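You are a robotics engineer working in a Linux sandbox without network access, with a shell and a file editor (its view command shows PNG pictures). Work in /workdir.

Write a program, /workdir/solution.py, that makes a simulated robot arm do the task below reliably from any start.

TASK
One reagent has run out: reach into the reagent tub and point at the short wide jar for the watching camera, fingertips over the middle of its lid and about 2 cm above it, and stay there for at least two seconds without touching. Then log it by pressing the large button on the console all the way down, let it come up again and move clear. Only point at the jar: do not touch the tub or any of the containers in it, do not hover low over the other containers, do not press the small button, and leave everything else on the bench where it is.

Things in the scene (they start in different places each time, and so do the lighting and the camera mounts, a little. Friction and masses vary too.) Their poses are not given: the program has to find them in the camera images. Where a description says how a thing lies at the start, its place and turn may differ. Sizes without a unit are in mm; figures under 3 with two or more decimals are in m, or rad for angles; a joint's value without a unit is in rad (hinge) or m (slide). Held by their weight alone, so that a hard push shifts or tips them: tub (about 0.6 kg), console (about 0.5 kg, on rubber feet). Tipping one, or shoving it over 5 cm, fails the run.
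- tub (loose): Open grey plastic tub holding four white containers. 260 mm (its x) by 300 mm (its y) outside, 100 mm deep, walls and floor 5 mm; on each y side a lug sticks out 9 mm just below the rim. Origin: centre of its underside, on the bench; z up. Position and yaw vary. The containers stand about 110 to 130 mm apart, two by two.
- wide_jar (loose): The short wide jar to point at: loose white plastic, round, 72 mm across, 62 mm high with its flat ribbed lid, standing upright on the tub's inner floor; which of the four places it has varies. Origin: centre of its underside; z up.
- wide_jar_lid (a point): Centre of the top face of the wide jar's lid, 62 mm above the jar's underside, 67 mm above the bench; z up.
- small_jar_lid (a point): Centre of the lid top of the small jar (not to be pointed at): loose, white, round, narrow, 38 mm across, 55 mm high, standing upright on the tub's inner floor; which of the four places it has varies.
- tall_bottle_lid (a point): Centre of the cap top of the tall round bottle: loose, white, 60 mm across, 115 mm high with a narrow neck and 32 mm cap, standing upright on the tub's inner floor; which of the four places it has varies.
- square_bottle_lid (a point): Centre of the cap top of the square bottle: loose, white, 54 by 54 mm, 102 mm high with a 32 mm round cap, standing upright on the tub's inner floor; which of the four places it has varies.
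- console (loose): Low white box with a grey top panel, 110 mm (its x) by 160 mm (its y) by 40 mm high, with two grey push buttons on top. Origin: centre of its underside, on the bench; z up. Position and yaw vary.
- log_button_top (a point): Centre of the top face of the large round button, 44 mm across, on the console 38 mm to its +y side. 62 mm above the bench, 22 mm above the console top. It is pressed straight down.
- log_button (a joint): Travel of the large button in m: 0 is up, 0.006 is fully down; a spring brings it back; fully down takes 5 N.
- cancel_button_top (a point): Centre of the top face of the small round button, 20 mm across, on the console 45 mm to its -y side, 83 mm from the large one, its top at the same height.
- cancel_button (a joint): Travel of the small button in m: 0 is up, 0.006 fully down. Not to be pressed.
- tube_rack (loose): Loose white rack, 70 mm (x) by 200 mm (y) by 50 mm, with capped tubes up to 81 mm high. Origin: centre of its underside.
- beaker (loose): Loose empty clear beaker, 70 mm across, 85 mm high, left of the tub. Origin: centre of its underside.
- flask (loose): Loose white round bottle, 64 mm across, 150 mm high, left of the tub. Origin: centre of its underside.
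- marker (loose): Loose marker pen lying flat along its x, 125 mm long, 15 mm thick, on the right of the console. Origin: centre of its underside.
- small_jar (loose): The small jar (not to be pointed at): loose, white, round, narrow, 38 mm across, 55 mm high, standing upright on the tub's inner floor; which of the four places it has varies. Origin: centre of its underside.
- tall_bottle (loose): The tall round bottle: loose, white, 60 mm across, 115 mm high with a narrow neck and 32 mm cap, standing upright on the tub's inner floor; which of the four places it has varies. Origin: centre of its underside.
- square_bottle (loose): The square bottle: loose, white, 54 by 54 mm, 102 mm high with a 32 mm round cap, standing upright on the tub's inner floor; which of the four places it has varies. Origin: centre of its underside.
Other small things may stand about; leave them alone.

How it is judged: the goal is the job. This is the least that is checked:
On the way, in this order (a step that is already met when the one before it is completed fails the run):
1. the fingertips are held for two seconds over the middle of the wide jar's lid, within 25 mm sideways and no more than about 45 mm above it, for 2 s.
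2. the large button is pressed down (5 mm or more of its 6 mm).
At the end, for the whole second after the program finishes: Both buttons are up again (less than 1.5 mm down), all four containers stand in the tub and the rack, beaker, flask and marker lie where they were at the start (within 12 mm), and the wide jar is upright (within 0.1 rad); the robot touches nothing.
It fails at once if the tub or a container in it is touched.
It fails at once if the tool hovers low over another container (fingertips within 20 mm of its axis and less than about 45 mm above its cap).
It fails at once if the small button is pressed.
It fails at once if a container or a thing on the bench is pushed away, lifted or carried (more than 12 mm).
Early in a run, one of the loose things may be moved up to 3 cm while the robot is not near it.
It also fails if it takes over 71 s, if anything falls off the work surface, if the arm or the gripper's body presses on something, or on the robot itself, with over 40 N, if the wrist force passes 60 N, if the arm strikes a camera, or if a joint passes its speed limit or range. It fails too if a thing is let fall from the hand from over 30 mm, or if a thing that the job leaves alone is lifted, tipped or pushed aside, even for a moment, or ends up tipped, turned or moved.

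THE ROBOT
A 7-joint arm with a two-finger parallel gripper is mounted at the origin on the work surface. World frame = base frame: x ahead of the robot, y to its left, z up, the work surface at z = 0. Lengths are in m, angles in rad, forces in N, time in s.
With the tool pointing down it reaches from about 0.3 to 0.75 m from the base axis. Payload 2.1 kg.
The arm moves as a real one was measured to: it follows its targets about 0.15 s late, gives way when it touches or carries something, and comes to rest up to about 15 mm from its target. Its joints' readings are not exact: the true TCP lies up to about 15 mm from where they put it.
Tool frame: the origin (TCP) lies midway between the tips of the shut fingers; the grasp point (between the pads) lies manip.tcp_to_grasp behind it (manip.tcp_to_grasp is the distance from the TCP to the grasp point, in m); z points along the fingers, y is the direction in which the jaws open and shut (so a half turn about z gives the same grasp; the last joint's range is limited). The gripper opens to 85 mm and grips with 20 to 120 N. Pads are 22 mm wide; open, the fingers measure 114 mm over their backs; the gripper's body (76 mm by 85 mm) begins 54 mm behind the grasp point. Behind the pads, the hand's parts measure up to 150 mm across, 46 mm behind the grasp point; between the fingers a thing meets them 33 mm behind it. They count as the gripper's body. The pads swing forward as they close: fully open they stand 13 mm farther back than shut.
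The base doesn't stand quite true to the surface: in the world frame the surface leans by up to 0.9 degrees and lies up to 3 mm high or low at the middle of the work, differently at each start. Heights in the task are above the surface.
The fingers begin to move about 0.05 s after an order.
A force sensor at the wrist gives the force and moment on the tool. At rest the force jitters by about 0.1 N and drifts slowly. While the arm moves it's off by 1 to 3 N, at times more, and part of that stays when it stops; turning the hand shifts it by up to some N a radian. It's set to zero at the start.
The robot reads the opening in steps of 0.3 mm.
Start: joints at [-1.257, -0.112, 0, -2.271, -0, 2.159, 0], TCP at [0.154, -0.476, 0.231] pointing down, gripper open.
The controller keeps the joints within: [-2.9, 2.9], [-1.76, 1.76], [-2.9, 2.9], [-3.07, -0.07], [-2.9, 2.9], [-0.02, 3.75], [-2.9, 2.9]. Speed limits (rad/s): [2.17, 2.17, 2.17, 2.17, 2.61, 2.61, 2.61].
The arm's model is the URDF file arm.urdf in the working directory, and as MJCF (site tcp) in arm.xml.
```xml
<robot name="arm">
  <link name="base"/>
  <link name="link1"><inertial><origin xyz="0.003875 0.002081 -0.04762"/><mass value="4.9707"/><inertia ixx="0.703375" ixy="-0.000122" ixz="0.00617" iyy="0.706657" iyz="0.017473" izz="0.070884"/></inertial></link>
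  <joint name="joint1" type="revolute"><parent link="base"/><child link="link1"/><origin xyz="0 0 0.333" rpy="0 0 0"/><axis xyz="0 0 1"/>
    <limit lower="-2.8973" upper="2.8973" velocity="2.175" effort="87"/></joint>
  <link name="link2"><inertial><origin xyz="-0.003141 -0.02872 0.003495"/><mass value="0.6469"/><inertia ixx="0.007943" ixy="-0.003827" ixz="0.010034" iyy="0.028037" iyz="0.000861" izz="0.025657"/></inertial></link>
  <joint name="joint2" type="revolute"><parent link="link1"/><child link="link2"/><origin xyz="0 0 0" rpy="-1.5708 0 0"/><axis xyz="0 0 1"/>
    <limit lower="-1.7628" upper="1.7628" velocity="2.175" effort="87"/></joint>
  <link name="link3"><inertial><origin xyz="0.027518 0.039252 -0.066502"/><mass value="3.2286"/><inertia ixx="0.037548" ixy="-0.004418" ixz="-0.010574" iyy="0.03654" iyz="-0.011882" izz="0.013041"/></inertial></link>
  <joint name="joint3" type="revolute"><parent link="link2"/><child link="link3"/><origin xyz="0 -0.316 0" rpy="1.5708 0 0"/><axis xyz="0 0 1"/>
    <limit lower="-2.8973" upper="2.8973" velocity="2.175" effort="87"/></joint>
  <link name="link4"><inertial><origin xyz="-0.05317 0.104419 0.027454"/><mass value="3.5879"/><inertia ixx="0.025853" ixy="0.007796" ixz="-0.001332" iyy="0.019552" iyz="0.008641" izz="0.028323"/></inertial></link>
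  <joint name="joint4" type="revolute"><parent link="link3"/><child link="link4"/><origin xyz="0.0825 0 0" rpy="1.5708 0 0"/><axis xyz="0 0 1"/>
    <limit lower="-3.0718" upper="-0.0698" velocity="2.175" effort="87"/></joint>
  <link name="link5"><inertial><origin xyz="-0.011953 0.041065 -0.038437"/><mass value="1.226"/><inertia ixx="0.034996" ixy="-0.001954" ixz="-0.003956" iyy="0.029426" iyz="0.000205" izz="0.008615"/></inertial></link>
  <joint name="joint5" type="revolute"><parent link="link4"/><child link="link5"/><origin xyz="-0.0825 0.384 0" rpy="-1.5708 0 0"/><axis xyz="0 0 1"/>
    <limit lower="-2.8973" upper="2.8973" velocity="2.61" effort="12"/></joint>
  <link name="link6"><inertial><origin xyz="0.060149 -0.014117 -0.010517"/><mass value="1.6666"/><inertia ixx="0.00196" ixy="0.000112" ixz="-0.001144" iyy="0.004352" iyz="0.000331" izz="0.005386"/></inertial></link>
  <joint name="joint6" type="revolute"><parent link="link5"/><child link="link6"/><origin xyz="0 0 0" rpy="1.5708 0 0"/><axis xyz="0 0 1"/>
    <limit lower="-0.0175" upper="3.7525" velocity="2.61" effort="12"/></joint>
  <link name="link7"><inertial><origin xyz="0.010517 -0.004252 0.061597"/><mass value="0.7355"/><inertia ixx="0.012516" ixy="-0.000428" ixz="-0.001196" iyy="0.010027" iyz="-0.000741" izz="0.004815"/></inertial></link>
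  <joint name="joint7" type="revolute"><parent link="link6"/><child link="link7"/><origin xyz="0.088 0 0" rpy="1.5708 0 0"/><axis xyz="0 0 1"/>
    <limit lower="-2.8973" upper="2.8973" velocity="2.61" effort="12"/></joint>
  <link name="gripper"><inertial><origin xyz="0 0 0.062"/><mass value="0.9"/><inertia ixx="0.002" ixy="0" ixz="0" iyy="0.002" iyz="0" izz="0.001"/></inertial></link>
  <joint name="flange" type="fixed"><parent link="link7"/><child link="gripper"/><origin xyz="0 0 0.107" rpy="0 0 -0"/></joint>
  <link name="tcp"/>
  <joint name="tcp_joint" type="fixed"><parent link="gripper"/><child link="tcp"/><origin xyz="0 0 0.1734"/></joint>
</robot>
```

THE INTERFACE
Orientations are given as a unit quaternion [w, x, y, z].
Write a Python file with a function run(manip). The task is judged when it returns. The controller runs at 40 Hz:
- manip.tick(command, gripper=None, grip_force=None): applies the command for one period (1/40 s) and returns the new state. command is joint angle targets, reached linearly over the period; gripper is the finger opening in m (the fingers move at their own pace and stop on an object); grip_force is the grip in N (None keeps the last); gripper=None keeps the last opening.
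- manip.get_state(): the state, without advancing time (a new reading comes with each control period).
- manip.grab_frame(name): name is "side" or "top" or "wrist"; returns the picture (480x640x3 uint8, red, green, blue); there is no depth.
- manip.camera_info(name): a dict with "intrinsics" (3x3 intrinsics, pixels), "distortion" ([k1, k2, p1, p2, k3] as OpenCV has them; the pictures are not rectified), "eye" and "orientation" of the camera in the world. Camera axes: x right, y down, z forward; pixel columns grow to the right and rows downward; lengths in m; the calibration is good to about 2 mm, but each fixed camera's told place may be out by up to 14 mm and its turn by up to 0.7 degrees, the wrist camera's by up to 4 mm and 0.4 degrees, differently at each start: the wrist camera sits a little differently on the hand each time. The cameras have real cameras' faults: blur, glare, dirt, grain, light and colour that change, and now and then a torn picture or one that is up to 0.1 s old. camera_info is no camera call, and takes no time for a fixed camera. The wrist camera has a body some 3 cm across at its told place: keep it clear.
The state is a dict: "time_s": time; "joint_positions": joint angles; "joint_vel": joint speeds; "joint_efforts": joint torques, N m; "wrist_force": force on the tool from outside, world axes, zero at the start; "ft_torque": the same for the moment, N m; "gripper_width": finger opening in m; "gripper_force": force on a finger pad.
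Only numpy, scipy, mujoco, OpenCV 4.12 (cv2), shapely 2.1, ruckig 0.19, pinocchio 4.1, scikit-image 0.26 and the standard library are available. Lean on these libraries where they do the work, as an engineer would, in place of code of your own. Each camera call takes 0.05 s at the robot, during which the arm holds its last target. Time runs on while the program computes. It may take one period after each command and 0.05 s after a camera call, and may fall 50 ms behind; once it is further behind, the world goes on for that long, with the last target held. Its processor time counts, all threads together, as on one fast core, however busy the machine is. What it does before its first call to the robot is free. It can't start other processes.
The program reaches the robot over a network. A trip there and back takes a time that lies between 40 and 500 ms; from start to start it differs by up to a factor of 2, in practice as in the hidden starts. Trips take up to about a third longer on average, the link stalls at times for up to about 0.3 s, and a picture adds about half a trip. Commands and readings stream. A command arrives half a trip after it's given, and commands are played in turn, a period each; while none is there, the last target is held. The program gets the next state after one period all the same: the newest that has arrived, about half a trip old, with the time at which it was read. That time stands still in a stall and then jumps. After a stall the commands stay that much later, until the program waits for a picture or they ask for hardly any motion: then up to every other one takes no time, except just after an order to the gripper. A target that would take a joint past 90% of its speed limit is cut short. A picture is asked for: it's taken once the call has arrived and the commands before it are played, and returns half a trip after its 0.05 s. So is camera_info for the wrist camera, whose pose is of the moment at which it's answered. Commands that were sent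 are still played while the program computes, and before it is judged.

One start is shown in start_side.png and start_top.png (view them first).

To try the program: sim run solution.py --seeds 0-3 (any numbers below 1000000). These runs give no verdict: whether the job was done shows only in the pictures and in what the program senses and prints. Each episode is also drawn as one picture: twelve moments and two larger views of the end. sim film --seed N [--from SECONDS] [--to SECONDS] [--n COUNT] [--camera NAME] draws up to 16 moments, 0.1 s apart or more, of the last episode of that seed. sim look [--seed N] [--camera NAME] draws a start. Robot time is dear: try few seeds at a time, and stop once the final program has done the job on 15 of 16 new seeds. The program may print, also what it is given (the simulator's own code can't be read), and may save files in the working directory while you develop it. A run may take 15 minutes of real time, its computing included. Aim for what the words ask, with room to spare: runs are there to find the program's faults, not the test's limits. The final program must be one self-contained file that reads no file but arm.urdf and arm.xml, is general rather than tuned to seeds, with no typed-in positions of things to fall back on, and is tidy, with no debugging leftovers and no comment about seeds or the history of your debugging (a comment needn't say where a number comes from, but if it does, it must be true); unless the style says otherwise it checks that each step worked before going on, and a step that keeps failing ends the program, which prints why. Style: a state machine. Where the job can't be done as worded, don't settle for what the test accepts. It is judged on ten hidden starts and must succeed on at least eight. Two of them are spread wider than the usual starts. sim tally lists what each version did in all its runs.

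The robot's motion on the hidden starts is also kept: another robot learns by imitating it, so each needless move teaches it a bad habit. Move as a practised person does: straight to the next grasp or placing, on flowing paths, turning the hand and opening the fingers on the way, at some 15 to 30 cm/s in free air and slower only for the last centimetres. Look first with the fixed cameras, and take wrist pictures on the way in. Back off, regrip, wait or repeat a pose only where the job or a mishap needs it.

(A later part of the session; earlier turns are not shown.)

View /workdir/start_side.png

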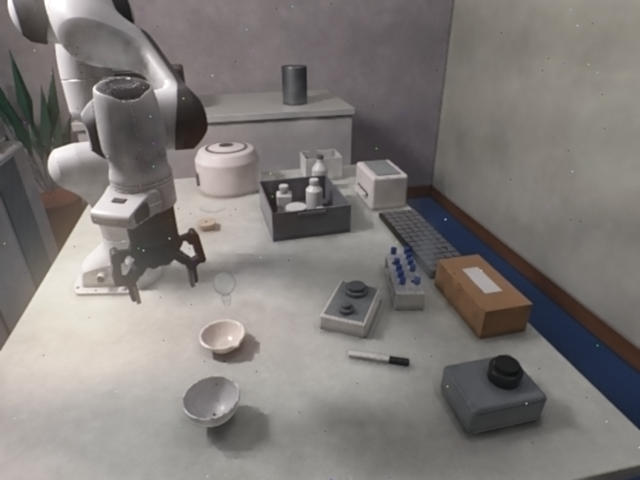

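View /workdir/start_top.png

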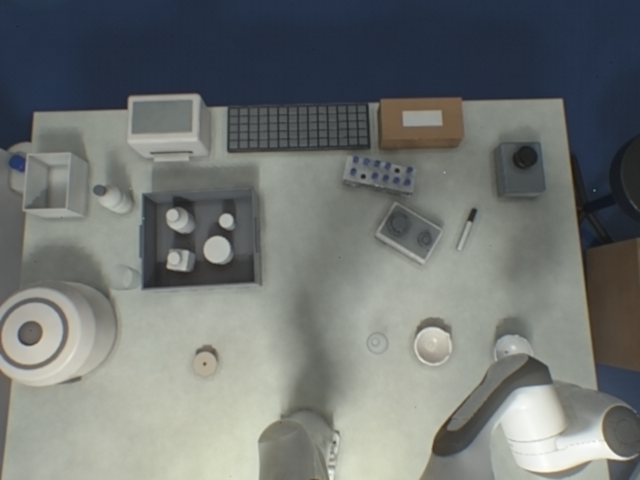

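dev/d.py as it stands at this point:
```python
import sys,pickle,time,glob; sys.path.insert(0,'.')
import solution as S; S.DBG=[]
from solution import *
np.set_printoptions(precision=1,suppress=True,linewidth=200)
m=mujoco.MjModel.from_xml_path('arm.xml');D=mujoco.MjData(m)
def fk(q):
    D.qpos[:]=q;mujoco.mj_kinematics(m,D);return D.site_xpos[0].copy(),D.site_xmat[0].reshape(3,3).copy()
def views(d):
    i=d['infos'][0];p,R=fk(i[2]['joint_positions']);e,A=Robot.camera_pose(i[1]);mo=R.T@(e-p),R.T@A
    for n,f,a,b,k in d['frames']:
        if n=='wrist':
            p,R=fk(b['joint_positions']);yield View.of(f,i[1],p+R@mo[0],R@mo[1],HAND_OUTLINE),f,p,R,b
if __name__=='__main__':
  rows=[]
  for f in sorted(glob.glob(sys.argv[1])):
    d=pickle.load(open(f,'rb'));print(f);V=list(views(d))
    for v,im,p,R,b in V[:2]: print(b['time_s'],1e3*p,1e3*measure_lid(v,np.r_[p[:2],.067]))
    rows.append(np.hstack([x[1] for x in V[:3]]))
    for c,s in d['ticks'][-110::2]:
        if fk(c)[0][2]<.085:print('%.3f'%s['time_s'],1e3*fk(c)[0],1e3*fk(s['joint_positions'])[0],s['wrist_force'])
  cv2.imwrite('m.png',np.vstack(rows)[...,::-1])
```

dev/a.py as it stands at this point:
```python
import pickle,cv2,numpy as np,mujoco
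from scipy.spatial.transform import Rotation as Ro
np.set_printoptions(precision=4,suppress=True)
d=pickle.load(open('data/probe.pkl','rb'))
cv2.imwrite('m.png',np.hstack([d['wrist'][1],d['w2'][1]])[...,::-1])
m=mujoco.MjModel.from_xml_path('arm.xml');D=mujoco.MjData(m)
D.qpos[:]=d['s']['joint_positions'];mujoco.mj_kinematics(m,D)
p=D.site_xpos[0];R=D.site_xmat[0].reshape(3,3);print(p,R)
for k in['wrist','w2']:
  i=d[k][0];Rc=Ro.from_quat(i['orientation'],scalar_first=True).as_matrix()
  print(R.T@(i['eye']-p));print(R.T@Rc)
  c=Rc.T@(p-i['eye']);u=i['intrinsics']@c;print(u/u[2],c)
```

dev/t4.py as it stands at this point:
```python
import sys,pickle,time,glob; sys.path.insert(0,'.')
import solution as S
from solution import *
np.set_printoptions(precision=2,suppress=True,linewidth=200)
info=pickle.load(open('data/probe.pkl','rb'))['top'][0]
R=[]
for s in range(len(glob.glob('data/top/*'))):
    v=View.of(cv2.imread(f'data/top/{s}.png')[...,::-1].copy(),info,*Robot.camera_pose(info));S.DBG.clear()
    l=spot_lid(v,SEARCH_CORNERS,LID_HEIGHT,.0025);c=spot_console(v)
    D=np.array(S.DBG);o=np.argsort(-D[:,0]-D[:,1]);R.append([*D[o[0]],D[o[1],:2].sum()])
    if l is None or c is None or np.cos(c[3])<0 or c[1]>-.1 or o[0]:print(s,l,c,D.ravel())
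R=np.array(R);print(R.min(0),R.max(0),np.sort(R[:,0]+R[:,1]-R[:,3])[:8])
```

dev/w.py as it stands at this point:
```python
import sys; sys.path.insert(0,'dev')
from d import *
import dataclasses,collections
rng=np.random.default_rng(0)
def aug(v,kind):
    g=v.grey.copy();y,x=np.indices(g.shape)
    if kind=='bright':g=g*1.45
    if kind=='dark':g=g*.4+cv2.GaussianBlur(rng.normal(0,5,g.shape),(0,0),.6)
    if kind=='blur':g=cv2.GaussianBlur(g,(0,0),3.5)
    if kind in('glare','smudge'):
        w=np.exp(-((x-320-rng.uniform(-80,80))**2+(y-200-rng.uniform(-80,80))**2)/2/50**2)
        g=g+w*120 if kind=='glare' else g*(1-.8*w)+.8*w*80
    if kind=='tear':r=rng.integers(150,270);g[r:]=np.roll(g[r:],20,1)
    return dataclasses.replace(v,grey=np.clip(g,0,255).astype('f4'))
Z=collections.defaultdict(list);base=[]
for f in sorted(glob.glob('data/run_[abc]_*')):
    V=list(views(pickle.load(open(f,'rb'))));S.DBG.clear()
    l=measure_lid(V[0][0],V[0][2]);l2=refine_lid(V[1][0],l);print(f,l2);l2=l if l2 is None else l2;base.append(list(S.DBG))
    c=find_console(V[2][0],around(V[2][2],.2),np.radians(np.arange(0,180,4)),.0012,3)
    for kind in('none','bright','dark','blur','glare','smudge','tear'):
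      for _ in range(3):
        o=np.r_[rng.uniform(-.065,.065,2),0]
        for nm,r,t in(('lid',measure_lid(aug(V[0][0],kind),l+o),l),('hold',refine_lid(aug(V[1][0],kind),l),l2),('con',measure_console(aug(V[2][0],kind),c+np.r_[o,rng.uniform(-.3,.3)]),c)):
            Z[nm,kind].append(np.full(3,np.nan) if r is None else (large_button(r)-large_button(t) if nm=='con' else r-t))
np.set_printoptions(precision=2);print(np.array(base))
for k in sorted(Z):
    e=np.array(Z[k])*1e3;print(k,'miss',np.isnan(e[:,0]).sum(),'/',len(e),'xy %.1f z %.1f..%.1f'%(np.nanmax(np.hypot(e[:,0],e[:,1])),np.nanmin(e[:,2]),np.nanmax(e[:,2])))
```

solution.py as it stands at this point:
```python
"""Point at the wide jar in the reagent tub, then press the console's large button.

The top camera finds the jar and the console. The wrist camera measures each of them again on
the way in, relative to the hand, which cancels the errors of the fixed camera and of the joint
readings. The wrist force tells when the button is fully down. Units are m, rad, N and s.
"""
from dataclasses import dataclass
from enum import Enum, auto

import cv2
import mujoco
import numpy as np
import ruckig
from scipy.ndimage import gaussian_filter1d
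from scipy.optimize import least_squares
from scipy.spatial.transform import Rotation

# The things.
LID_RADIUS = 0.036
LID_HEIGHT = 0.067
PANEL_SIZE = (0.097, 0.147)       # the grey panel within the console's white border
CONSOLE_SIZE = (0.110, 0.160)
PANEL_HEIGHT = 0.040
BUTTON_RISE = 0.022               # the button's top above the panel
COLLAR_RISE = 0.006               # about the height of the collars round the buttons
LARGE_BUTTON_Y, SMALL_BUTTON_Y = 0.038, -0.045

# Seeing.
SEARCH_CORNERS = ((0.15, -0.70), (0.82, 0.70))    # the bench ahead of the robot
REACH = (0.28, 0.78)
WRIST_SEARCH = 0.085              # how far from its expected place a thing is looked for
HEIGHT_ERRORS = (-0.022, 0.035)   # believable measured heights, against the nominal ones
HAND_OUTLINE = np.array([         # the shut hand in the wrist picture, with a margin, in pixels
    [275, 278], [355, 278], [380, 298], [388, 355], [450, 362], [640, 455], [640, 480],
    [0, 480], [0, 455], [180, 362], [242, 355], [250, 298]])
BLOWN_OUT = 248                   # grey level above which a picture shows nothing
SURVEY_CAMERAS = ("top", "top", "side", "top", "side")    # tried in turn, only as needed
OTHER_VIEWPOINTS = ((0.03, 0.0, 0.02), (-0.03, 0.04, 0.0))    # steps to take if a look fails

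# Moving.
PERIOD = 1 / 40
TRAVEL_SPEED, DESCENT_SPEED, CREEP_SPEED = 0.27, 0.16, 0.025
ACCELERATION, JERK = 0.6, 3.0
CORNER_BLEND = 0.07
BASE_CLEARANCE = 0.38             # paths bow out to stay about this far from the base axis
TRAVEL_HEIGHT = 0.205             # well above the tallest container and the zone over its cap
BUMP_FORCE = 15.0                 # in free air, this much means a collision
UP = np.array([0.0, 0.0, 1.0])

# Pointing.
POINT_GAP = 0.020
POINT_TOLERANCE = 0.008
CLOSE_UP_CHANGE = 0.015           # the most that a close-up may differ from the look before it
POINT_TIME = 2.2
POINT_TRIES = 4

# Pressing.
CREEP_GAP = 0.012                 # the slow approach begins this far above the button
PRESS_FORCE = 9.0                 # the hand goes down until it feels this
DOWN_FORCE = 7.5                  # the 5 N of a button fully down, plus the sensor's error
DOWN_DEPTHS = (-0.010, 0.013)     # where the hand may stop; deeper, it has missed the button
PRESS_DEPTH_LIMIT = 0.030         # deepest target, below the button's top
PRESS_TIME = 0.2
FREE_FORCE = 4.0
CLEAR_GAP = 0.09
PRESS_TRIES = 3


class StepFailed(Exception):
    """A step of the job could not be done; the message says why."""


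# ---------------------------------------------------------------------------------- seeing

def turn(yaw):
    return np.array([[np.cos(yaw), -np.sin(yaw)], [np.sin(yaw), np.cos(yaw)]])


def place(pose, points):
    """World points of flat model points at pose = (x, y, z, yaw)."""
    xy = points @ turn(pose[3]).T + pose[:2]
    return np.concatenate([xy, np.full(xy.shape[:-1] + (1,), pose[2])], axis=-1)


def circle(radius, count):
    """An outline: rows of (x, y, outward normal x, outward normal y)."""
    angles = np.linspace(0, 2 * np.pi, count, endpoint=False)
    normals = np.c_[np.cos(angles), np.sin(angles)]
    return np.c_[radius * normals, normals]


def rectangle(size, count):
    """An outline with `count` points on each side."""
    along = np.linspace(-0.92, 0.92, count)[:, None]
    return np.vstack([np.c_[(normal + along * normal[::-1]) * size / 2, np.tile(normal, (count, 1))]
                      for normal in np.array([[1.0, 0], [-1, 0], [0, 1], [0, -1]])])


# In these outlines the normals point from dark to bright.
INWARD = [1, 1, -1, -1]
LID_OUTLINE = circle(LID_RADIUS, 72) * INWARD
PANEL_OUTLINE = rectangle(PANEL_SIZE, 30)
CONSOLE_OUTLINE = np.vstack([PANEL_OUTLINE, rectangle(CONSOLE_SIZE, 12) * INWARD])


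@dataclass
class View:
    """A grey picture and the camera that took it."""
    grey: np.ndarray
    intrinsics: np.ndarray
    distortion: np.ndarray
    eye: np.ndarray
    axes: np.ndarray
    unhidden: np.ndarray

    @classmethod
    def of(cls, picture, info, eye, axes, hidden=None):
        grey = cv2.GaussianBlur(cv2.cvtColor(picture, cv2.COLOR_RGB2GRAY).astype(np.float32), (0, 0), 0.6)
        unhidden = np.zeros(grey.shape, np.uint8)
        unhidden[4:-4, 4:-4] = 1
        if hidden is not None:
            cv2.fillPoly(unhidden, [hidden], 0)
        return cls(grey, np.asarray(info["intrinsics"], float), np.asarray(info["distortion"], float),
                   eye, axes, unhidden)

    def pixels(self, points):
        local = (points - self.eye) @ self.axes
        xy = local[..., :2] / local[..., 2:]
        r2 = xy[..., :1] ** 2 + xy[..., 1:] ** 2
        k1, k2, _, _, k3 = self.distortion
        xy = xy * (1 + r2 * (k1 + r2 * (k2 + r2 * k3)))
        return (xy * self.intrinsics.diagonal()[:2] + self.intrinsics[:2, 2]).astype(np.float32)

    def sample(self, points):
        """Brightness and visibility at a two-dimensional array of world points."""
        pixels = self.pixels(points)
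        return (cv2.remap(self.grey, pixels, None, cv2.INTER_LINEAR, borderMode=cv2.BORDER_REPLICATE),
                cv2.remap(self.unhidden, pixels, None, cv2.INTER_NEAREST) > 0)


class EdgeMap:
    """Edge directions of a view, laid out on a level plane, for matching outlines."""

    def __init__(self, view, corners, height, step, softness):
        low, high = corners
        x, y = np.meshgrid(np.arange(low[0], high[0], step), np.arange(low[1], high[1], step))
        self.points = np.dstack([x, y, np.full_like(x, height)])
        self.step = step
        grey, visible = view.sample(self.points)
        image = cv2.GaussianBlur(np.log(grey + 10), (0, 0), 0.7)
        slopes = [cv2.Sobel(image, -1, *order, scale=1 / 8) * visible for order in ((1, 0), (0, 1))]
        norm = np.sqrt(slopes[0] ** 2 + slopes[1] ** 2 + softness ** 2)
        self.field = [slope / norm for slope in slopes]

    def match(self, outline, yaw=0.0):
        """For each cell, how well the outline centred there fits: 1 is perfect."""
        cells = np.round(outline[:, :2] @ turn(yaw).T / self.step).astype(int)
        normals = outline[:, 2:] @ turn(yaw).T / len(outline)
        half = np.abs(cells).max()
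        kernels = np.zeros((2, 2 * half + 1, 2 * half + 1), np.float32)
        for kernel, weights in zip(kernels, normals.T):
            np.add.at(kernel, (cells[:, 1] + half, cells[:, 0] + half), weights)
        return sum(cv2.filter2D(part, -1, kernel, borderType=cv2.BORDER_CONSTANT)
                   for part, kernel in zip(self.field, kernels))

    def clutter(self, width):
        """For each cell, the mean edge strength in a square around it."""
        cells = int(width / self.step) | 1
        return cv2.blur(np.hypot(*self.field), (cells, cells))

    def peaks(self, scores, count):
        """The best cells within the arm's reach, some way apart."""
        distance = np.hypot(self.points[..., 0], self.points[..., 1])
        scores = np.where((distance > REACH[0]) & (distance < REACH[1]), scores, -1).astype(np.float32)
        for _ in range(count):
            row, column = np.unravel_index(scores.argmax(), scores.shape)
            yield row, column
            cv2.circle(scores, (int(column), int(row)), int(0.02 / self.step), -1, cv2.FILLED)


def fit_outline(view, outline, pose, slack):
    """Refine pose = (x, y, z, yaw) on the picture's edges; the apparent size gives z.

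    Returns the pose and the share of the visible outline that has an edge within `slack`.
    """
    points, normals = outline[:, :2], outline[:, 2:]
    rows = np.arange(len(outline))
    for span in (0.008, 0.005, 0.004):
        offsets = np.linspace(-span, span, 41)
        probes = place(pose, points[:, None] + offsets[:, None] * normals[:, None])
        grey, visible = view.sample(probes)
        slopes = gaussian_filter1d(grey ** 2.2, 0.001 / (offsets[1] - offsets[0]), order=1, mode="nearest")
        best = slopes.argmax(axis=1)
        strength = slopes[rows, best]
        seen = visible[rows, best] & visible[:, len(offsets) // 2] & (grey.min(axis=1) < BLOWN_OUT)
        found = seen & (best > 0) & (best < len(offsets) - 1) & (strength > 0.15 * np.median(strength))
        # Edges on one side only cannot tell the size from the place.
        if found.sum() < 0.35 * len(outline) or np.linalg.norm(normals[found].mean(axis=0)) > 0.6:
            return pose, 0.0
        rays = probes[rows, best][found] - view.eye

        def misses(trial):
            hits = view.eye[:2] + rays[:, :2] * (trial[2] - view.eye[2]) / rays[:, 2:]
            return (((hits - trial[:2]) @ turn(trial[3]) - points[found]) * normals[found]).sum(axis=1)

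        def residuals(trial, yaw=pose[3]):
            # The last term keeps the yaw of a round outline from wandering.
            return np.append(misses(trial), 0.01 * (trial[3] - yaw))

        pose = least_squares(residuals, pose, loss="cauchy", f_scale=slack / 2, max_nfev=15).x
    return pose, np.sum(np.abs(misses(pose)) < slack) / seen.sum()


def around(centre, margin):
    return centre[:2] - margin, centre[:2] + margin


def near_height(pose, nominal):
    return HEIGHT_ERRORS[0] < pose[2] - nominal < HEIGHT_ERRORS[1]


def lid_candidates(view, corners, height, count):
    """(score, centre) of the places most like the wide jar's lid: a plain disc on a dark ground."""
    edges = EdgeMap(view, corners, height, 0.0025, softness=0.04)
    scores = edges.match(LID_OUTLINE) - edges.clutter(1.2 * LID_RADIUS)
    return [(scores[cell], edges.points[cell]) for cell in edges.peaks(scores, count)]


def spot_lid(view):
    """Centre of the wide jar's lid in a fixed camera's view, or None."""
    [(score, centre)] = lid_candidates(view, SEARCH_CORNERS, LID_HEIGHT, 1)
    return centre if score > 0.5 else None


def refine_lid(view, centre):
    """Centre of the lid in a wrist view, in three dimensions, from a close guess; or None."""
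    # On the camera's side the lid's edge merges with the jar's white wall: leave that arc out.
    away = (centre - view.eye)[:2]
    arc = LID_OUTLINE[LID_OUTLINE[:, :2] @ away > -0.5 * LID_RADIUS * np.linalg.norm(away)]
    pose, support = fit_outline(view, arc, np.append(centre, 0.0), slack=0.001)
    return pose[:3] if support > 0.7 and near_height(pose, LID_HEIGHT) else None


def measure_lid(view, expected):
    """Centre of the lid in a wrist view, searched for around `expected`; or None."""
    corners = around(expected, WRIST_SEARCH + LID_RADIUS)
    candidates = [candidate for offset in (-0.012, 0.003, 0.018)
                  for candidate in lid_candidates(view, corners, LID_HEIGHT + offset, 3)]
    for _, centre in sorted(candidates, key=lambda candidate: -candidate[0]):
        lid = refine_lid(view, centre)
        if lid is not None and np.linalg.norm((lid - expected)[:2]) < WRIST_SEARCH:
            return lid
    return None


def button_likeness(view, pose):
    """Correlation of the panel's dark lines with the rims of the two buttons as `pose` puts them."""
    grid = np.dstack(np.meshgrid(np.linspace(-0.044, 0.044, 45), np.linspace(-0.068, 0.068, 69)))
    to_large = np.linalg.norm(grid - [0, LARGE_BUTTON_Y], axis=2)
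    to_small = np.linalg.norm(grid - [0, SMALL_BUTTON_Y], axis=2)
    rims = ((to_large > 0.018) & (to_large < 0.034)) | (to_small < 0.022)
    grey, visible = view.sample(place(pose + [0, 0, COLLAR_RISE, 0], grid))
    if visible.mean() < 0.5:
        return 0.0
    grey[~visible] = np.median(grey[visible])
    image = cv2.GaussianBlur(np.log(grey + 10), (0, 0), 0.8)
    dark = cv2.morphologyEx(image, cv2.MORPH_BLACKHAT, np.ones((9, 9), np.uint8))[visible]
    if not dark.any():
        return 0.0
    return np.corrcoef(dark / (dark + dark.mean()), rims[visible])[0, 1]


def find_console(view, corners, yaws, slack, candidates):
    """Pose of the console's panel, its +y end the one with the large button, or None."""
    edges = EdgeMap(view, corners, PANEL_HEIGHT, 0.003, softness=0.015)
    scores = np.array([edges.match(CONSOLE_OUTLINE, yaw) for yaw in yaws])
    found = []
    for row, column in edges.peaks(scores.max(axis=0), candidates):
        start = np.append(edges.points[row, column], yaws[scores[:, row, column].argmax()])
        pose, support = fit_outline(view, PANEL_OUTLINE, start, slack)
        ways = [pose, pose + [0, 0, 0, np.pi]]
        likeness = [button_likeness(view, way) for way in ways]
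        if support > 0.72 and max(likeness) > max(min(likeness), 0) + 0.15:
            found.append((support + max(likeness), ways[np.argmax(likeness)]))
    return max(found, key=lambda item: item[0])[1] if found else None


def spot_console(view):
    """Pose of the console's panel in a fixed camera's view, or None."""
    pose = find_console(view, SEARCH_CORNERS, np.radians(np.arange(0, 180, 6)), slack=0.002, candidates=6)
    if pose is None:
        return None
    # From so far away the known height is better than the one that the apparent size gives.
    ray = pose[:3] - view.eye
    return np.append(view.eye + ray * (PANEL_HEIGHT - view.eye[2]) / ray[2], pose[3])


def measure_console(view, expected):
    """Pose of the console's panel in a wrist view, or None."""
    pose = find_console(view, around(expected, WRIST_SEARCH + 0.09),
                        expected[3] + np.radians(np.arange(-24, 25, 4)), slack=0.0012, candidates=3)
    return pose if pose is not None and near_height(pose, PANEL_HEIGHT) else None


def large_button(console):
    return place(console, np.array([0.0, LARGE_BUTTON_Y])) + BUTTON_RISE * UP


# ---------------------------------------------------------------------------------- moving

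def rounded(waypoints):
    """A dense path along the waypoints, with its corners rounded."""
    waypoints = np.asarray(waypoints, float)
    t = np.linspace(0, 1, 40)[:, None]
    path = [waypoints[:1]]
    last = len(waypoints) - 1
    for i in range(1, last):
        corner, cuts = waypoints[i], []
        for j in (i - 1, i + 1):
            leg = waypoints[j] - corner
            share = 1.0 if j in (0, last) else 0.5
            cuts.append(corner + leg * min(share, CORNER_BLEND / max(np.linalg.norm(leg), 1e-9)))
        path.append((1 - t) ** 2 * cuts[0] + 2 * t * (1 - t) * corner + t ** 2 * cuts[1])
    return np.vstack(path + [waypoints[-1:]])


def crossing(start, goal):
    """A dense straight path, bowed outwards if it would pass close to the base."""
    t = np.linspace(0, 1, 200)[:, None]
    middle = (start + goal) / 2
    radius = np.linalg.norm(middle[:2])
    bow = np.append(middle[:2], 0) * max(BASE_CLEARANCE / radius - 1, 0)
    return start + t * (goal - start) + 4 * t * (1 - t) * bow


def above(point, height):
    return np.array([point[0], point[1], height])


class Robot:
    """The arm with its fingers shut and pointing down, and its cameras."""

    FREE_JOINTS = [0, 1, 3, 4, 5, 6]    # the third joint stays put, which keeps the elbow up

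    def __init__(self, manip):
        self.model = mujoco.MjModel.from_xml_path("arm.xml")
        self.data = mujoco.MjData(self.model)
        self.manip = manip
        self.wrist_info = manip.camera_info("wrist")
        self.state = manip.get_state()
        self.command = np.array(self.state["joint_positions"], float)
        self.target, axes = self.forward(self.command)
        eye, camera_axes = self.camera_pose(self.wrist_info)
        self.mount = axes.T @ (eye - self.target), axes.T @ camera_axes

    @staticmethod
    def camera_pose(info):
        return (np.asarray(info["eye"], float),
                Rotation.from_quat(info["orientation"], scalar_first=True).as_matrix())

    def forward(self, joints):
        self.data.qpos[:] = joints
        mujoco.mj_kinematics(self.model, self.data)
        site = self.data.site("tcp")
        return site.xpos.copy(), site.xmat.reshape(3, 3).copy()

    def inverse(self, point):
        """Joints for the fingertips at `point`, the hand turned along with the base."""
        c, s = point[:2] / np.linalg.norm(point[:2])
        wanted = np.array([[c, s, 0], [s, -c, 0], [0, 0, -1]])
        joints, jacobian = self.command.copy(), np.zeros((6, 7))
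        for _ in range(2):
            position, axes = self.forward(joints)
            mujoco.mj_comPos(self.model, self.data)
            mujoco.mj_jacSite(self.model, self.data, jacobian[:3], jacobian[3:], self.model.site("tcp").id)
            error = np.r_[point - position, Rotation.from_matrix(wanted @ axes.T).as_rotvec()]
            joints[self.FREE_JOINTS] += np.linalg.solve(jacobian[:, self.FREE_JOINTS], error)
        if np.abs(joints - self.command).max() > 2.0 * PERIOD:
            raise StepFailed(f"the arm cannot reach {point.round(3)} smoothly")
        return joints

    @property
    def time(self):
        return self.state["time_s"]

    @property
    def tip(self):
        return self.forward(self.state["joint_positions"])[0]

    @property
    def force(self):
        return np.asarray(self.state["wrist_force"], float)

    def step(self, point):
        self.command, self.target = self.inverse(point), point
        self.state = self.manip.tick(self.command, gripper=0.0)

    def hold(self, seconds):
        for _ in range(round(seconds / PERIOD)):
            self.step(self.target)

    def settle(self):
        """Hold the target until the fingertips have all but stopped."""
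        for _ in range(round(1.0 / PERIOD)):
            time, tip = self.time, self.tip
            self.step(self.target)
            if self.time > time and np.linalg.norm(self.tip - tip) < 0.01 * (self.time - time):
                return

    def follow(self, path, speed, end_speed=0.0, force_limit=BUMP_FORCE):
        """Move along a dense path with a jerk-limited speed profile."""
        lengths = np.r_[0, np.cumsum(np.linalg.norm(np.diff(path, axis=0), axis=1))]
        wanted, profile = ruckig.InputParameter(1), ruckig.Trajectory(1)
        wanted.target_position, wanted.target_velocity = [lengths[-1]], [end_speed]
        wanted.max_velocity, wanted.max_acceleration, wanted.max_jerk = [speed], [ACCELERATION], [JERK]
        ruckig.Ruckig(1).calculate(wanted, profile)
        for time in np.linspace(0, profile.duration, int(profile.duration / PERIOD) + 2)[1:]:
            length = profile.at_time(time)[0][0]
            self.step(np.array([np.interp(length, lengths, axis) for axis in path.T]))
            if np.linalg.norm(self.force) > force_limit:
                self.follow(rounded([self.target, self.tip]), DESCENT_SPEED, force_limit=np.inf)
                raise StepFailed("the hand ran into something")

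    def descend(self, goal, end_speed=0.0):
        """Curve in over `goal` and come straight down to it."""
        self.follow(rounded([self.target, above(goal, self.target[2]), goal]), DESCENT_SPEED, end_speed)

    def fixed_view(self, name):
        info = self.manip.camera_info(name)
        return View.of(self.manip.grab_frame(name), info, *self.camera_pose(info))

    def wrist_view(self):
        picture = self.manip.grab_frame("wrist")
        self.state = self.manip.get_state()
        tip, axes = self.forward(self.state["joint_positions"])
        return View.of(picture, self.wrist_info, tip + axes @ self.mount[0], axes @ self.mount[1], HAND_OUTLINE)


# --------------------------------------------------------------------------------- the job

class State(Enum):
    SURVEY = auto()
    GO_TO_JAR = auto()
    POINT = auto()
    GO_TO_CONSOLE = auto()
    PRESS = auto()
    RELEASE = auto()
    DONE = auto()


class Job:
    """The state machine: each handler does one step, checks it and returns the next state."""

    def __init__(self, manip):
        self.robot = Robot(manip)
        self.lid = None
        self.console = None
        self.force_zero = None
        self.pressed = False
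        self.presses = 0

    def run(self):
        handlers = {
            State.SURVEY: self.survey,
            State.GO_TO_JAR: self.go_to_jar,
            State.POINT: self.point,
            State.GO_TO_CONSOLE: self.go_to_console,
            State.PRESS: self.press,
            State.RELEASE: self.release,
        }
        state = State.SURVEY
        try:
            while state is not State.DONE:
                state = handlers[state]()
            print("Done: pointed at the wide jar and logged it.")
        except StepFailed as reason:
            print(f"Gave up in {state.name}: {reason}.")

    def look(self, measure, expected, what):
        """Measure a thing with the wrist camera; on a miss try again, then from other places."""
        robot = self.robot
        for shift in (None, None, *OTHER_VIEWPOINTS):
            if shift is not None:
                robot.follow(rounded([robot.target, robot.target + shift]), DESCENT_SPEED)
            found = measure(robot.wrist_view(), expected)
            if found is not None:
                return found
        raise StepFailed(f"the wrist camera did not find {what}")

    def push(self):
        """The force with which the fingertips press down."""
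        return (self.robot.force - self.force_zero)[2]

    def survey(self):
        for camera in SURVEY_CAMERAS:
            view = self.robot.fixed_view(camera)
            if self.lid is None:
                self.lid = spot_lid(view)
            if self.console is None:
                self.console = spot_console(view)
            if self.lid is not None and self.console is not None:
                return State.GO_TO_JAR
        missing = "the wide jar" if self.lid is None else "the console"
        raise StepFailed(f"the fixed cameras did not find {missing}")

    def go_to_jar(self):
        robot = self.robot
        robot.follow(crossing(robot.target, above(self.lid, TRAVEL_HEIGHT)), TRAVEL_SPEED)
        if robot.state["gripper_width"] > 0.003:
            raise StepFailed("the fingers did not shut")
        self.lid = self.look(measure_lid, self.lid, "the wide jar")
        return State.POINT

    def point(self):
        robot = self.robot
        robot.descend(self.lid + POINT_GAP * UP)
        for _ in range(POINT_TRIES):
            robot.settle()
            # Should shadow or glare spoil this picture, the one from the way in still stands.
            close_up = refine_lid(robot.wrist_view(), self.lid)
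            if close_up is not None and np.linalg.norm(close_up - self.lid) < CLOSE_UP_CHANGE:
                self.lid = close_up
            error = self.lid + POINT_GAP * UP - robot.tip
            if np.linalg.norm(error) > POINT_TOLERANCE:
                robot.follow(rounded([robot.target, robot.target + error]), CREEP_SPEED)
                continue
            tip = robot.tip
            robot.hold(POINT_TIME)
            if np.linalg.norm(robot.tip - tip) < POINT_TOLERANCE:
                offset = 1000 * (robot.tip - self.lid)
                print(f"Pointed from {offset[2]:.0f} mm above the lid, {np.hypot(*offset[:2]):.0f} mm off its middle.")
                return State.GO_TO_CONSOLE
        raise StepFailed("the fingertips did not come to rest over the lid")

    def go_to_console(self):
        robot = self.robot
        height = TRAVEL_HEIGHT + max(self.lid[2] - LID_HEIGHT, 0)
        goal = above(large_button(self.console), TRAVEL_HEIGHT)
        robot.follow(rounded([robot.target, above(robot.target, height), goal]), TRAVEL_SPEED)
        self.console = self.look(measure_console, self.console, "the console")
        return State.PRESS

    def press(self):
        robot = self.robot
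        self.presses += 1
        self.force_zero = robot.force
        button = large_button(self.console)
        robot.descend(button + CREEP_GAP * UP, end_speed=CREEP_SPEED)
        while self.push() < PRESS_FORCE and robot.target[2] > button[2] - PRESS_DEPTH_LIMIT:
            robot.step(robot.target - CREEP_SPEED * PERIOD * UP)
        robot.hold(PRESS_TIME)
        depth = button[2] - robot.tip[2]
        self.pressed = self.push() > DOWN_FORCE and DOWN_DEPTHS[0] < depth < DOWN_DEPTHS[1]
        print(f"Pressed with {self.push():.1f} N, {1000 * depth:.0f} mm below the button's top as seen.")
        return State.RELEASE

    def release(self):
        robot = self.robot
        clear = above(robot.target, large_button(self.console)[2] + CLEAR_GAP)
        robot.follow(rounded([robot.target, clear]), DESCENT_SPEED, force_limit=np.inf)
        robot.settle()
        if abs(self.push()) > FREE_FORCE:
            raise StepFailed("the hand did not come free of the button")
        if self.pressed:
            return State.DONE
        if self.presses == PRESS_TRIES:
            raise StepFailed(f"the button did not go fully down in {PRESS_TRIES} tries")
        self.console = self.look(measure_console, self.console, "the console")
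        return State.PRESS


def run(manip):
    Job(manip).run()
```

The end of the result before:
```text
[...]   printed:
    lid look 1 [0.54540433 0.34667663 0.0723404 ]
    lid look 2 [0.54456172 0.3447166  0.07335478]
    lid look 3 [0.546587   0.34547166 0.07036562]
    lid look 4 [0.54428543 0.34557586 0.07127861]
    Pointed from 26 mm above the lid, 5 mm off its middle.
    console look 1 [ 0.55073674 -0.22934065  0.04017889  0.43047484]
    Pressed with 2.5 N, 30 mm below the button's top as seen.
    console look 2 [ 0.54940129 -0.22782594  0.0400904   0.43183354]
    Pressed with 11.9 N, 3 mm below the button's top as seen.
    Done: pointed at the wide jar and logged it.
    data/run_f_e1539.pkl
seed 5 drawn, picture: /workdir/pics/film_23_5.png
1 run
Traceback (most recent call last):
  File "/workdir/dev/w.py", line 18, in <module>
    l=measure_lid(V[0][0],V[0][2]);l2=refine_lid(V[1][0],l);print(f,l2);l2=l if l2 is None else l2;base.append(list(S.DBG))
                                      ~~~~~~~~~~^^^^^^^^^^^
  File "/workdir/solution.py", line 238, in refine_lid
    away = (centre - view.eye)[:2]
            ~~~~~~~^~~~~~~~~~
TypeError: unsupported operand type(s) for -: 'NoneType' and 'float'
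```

```bash
cd /workdir; cat > dev/x.py <<'E'
import sys; sys.path.insert(0,'dev')
from d import *
import re
V=list(views(pickle.load(open('data/run_c_3a280.pkl','rb'))))
src=open('solution.py').read().replace("        # Edges on one side only","        print('   ',seen.sum(),found.sum(),len(outline),np.linalg.norm(normals[found].mean(axis=0)).round(2),(pose*1e3).round(1))\n        # Edges")
for b in(248,253,256):
    ns={};exec(src.replace('BLOWN_OUT = 248',f'BLOWN_OUT = {b}'),ns);print(b)
    for v in V[:2]:print(ns['refine_lid'](v[0],np.array([.6658,.1965,.079])) is not None)
v=V[0][0];t=np.linspace(.028,.046,13);print(v.sample(place(np.array([.6658,.1965,.079,0]),circle(1,12)[:,None,2:]*t[:,None]))[0].round())
cv2.imwrite('m.png',np.hstack([np.clip((x[0].grey-190)*4,0,255).astype('u1') for x in V]))
E
python dev/x.py
```

View /workdir/m.png

```text
248
    25 25 48 0.71 [665.8 196.5  79.    0. ]
False
    19 19 48 0.38 [665.8 196.5  79.    0. ]
    23 23 48 0.18 [654.9 189.9  96.   -0. ]
    25 25 48 0.11 [652.2 187.5 103.1  -0. ]
False
253
    31 25 48 0.71 [665.8 196.5  79.    0. ]
False
    22 21 48 0.26 [665.8 196.5  79.    0. ]
    27 24 48 0.14 [655.8 190.3  94.8  -0. ]
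    27 26 48 0.08 [652.6 187.8 102.4  -0. ]
False
256
    40 25 48 0.71 [665.8 196.5  79.    0. ]
False
    26 21 48 0.26 [665.8 196.5  79.    0. ]
    27 24 48 0.14 [655.8 190.3  94.8  -0. ]
    27 26 48 0.08 [652.6 187.8 102.4  -0. ]
False
[[255. 255. 255. 255. 255. 254. 239. 227. 229. 232. 235. 239. 238.]
 [255. 255. 255. 255. 255. 253. 212. 165. 164. 163. 163. 164. 163.]
 [255. 255. 255. 255. 255. 253. 217. 183. 182. 180. 179. 180. 183.]
 [255. 255. 255. 255. 255. 251. 212. 198. 205. 210. 218. 224. 229.]
 [255. 255. 255. 255. 255. 251. 239. 241. 242. 244. 244. 243. 243.]
 [255. 255. 255. 255. 255. 254. 247. 242. 242. 242. 243. 243. 244.]
 [255. 255. 255. 255. 255. 255. 255. 255. 255. 253. 247. 239. 243.]
 [255. 255. 255. 255. 255. 255. 255. 255. 255. 255. 253. 247. 247.]
 [255. 255. 255. 255. 255. 255. 255. 253. 249. 250. 251. 251. 250.]
 [255. 255. 255. 255. 255. 254. 253. 253. 253. 253. 253. 253. 254.]
 [255. 255. 255. 255. 255. 254. 254. 254. 254. 254. 254. 254. 254.]
 [255. 255. 255. 255. 255. 254. 252. 252. 251. 251. 250. 249. 248.]]
```

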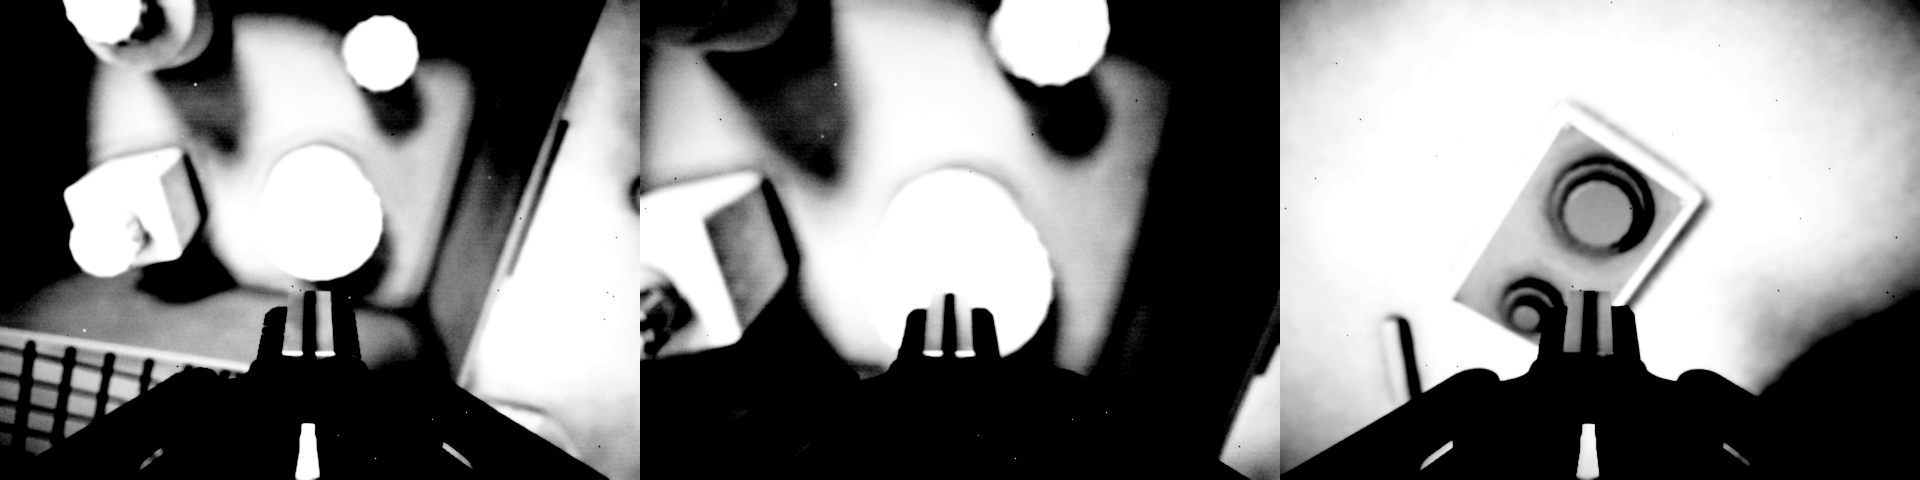

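```bash
cd /workdir; python - <<'E'
s=open('solution.py').read()
def rep(a,b):
    global s
    assert s.count(a)==1,a
    s=s.replace(a,b)
rep("mean(axis=0)) > 0.6:","mean(axis=0)) > 0.82:")
rep("# Edges on one side only cannot tell the size from the place.","# Edges that all face one way cannot tell the size from the place.")
rep("CLOSE_UP_CHANGE = 0.015","CLOSE_UP_CHANGE = 0.012")
rep('''                print(f"Pointed from {offset[2]:.0f} mm above the lid, {np.hypot(*offset[:2]):.0f} mm off its middle.")''','''                print(f"Pointed from {offset[2]:.0f} mm above the lid, "
                      f"{np.hypot(*offset[:2]):.0f} mm off its middle.")''')
open('solution.py','w').write(s)
E
sed -i 's/print(f,l2);//' dev/w.py; python dev/w.py | grep "^(" > w.txt &
cat > dev/s2.py <<'E'
import sys; sys.path.insert(0,'dev')
from d import *
info=pickle.load(open('data/probe.pkl','rb'))['top'][0];bad=0
for s in range(140):
    v=View.of(cv2.imread(f'data/top/{s}.png')[...,::-1].copy(),info,*Robot.camera_pose(info));l=spot_lid(v);c=spot_console(v)
    if l is None or c is None or np.cos(c[3])<0 or c[1]>-.1 or l[1]<-.1:print(s,l,c);bad+=1
print('top bad',bad)
E
python dev/s2.py > s.txt &
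(cat solution.py; cat <<'E'
TAG='f'
_ml=measure_lid
def measure_lid(v,e): return _ml(v,e)+[0,.008,.008]
_f=Robot.follow
def _follow(self,path,speed,*a,**k):
    if speed==CREEP_SPEED: print('correction',(path[-1]-path[0]).round(4))
    _f(self,path,speed,*a,**k)
Robot.follow=_follow; CLOSE_UP_CHANGE=.02
E
cat dev/rec.py) > dev/_f.py; sim run dev/_f.py --seeds 7; wait; cat w.txt s.txt; sim run solution.py --seeds 120
```

```text
seed 7: ran (16.22 s, 0.47 s of it while the program computed)
  peaks (forces smoothed over 0.04 s; joint_speed as a share of its limit): {'wrist_N': 16.65, 'joint_speed': 0.33}
  printed:
    Pointed from 17 mm above the lid, 2 mm off its middle.
    Pressed with 11.6 N, 5 mm below the button's top as seen.
    Done: pointed at the wide jar and logged it.
    data/run_f_a740f.pkl
seed 7 drawn, picture: /workdir/pics/film_24_7.png
1 run
('con', 'blur') miss 0 / 42 xy 0.9 z -2.4..1.3
('con', 'bright') miss 10 / 42 xy 79.9 z -4.4..0.0
('con', 'dark') miss 3 / 42 xy 0.9 z -1.4..0.6
('con', 'glare') miss 2 / 42 xy 7.3 z -11.4..0.4
('con', 'none') miss 0 / 42 xy 0.0 z -0.1..0.1
('con', 'smudge') miss 0 / 42 xy 1.8 z -1.5..0.4
('con', 'tear') miss 13 / 42 xy 15.6 z -21.7..21.8
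('hold', 'blur') miss 3 / 42 xy 0.7 z -1.4..-0.7
('hold', 'bright') miss 3 / 42 xy 9.8 z 2.8..17.2
('hold', 'dark') miss 3 / 42 xy 0.4 z -0.4..0.5
('hold', 'glare') miss 3 / 42 xy 2.2 z -0.2..3.0
('hold', 'none') miss 3 / 42 xy 0.0 z 0.0..0.0
('hold', 'smudge') miss 3 / 42 xy 0.4 z -0.1..0.6
('hold', 'tear') miss 4 / 42 xy 9.7 z -0.6..18.8
('lid', 'blur') miss 0 / 42 xy 1.5 z -3.9..-0.0
('lid', 'bright') miss 12 / 42 xy 5.3 z 3.6..13.0
('lid', 'dark') miss 3 / 42 xy 2.5 z -5.2..1.8
('lid', 'glare') miss 3 / 42 xy 87.9 z 0.1..10.8
('lid', 'none') miss 0 / 42 xy 0.2 z -0.3..0.2
('lid', 'smudge') miss 11 / 42 xy 1.4 z -0.5..2.9
('lid', 'tear') miss 11 / 42 xy 12.8 z -6.3..0.8
top bad 0
seed 120: ran (16.17 s, 0.39 s of it while the program computed)
  peaks (forces smoothed over 0.04 s; joint_speed as a share of its limit): {'wrist_N': 11.39, 'joint_speed': 0.37}
  printed:
    Pointed from 16 mm above the lid, 3 mm off its middle.
    Pressed with 11.1 N, -0 mm below the button's top as seen.
    Done: pointed at the wide jar and logged it.
seed 120 drawn, picture: /workdir/pics/film_25_120.png
1 run
```

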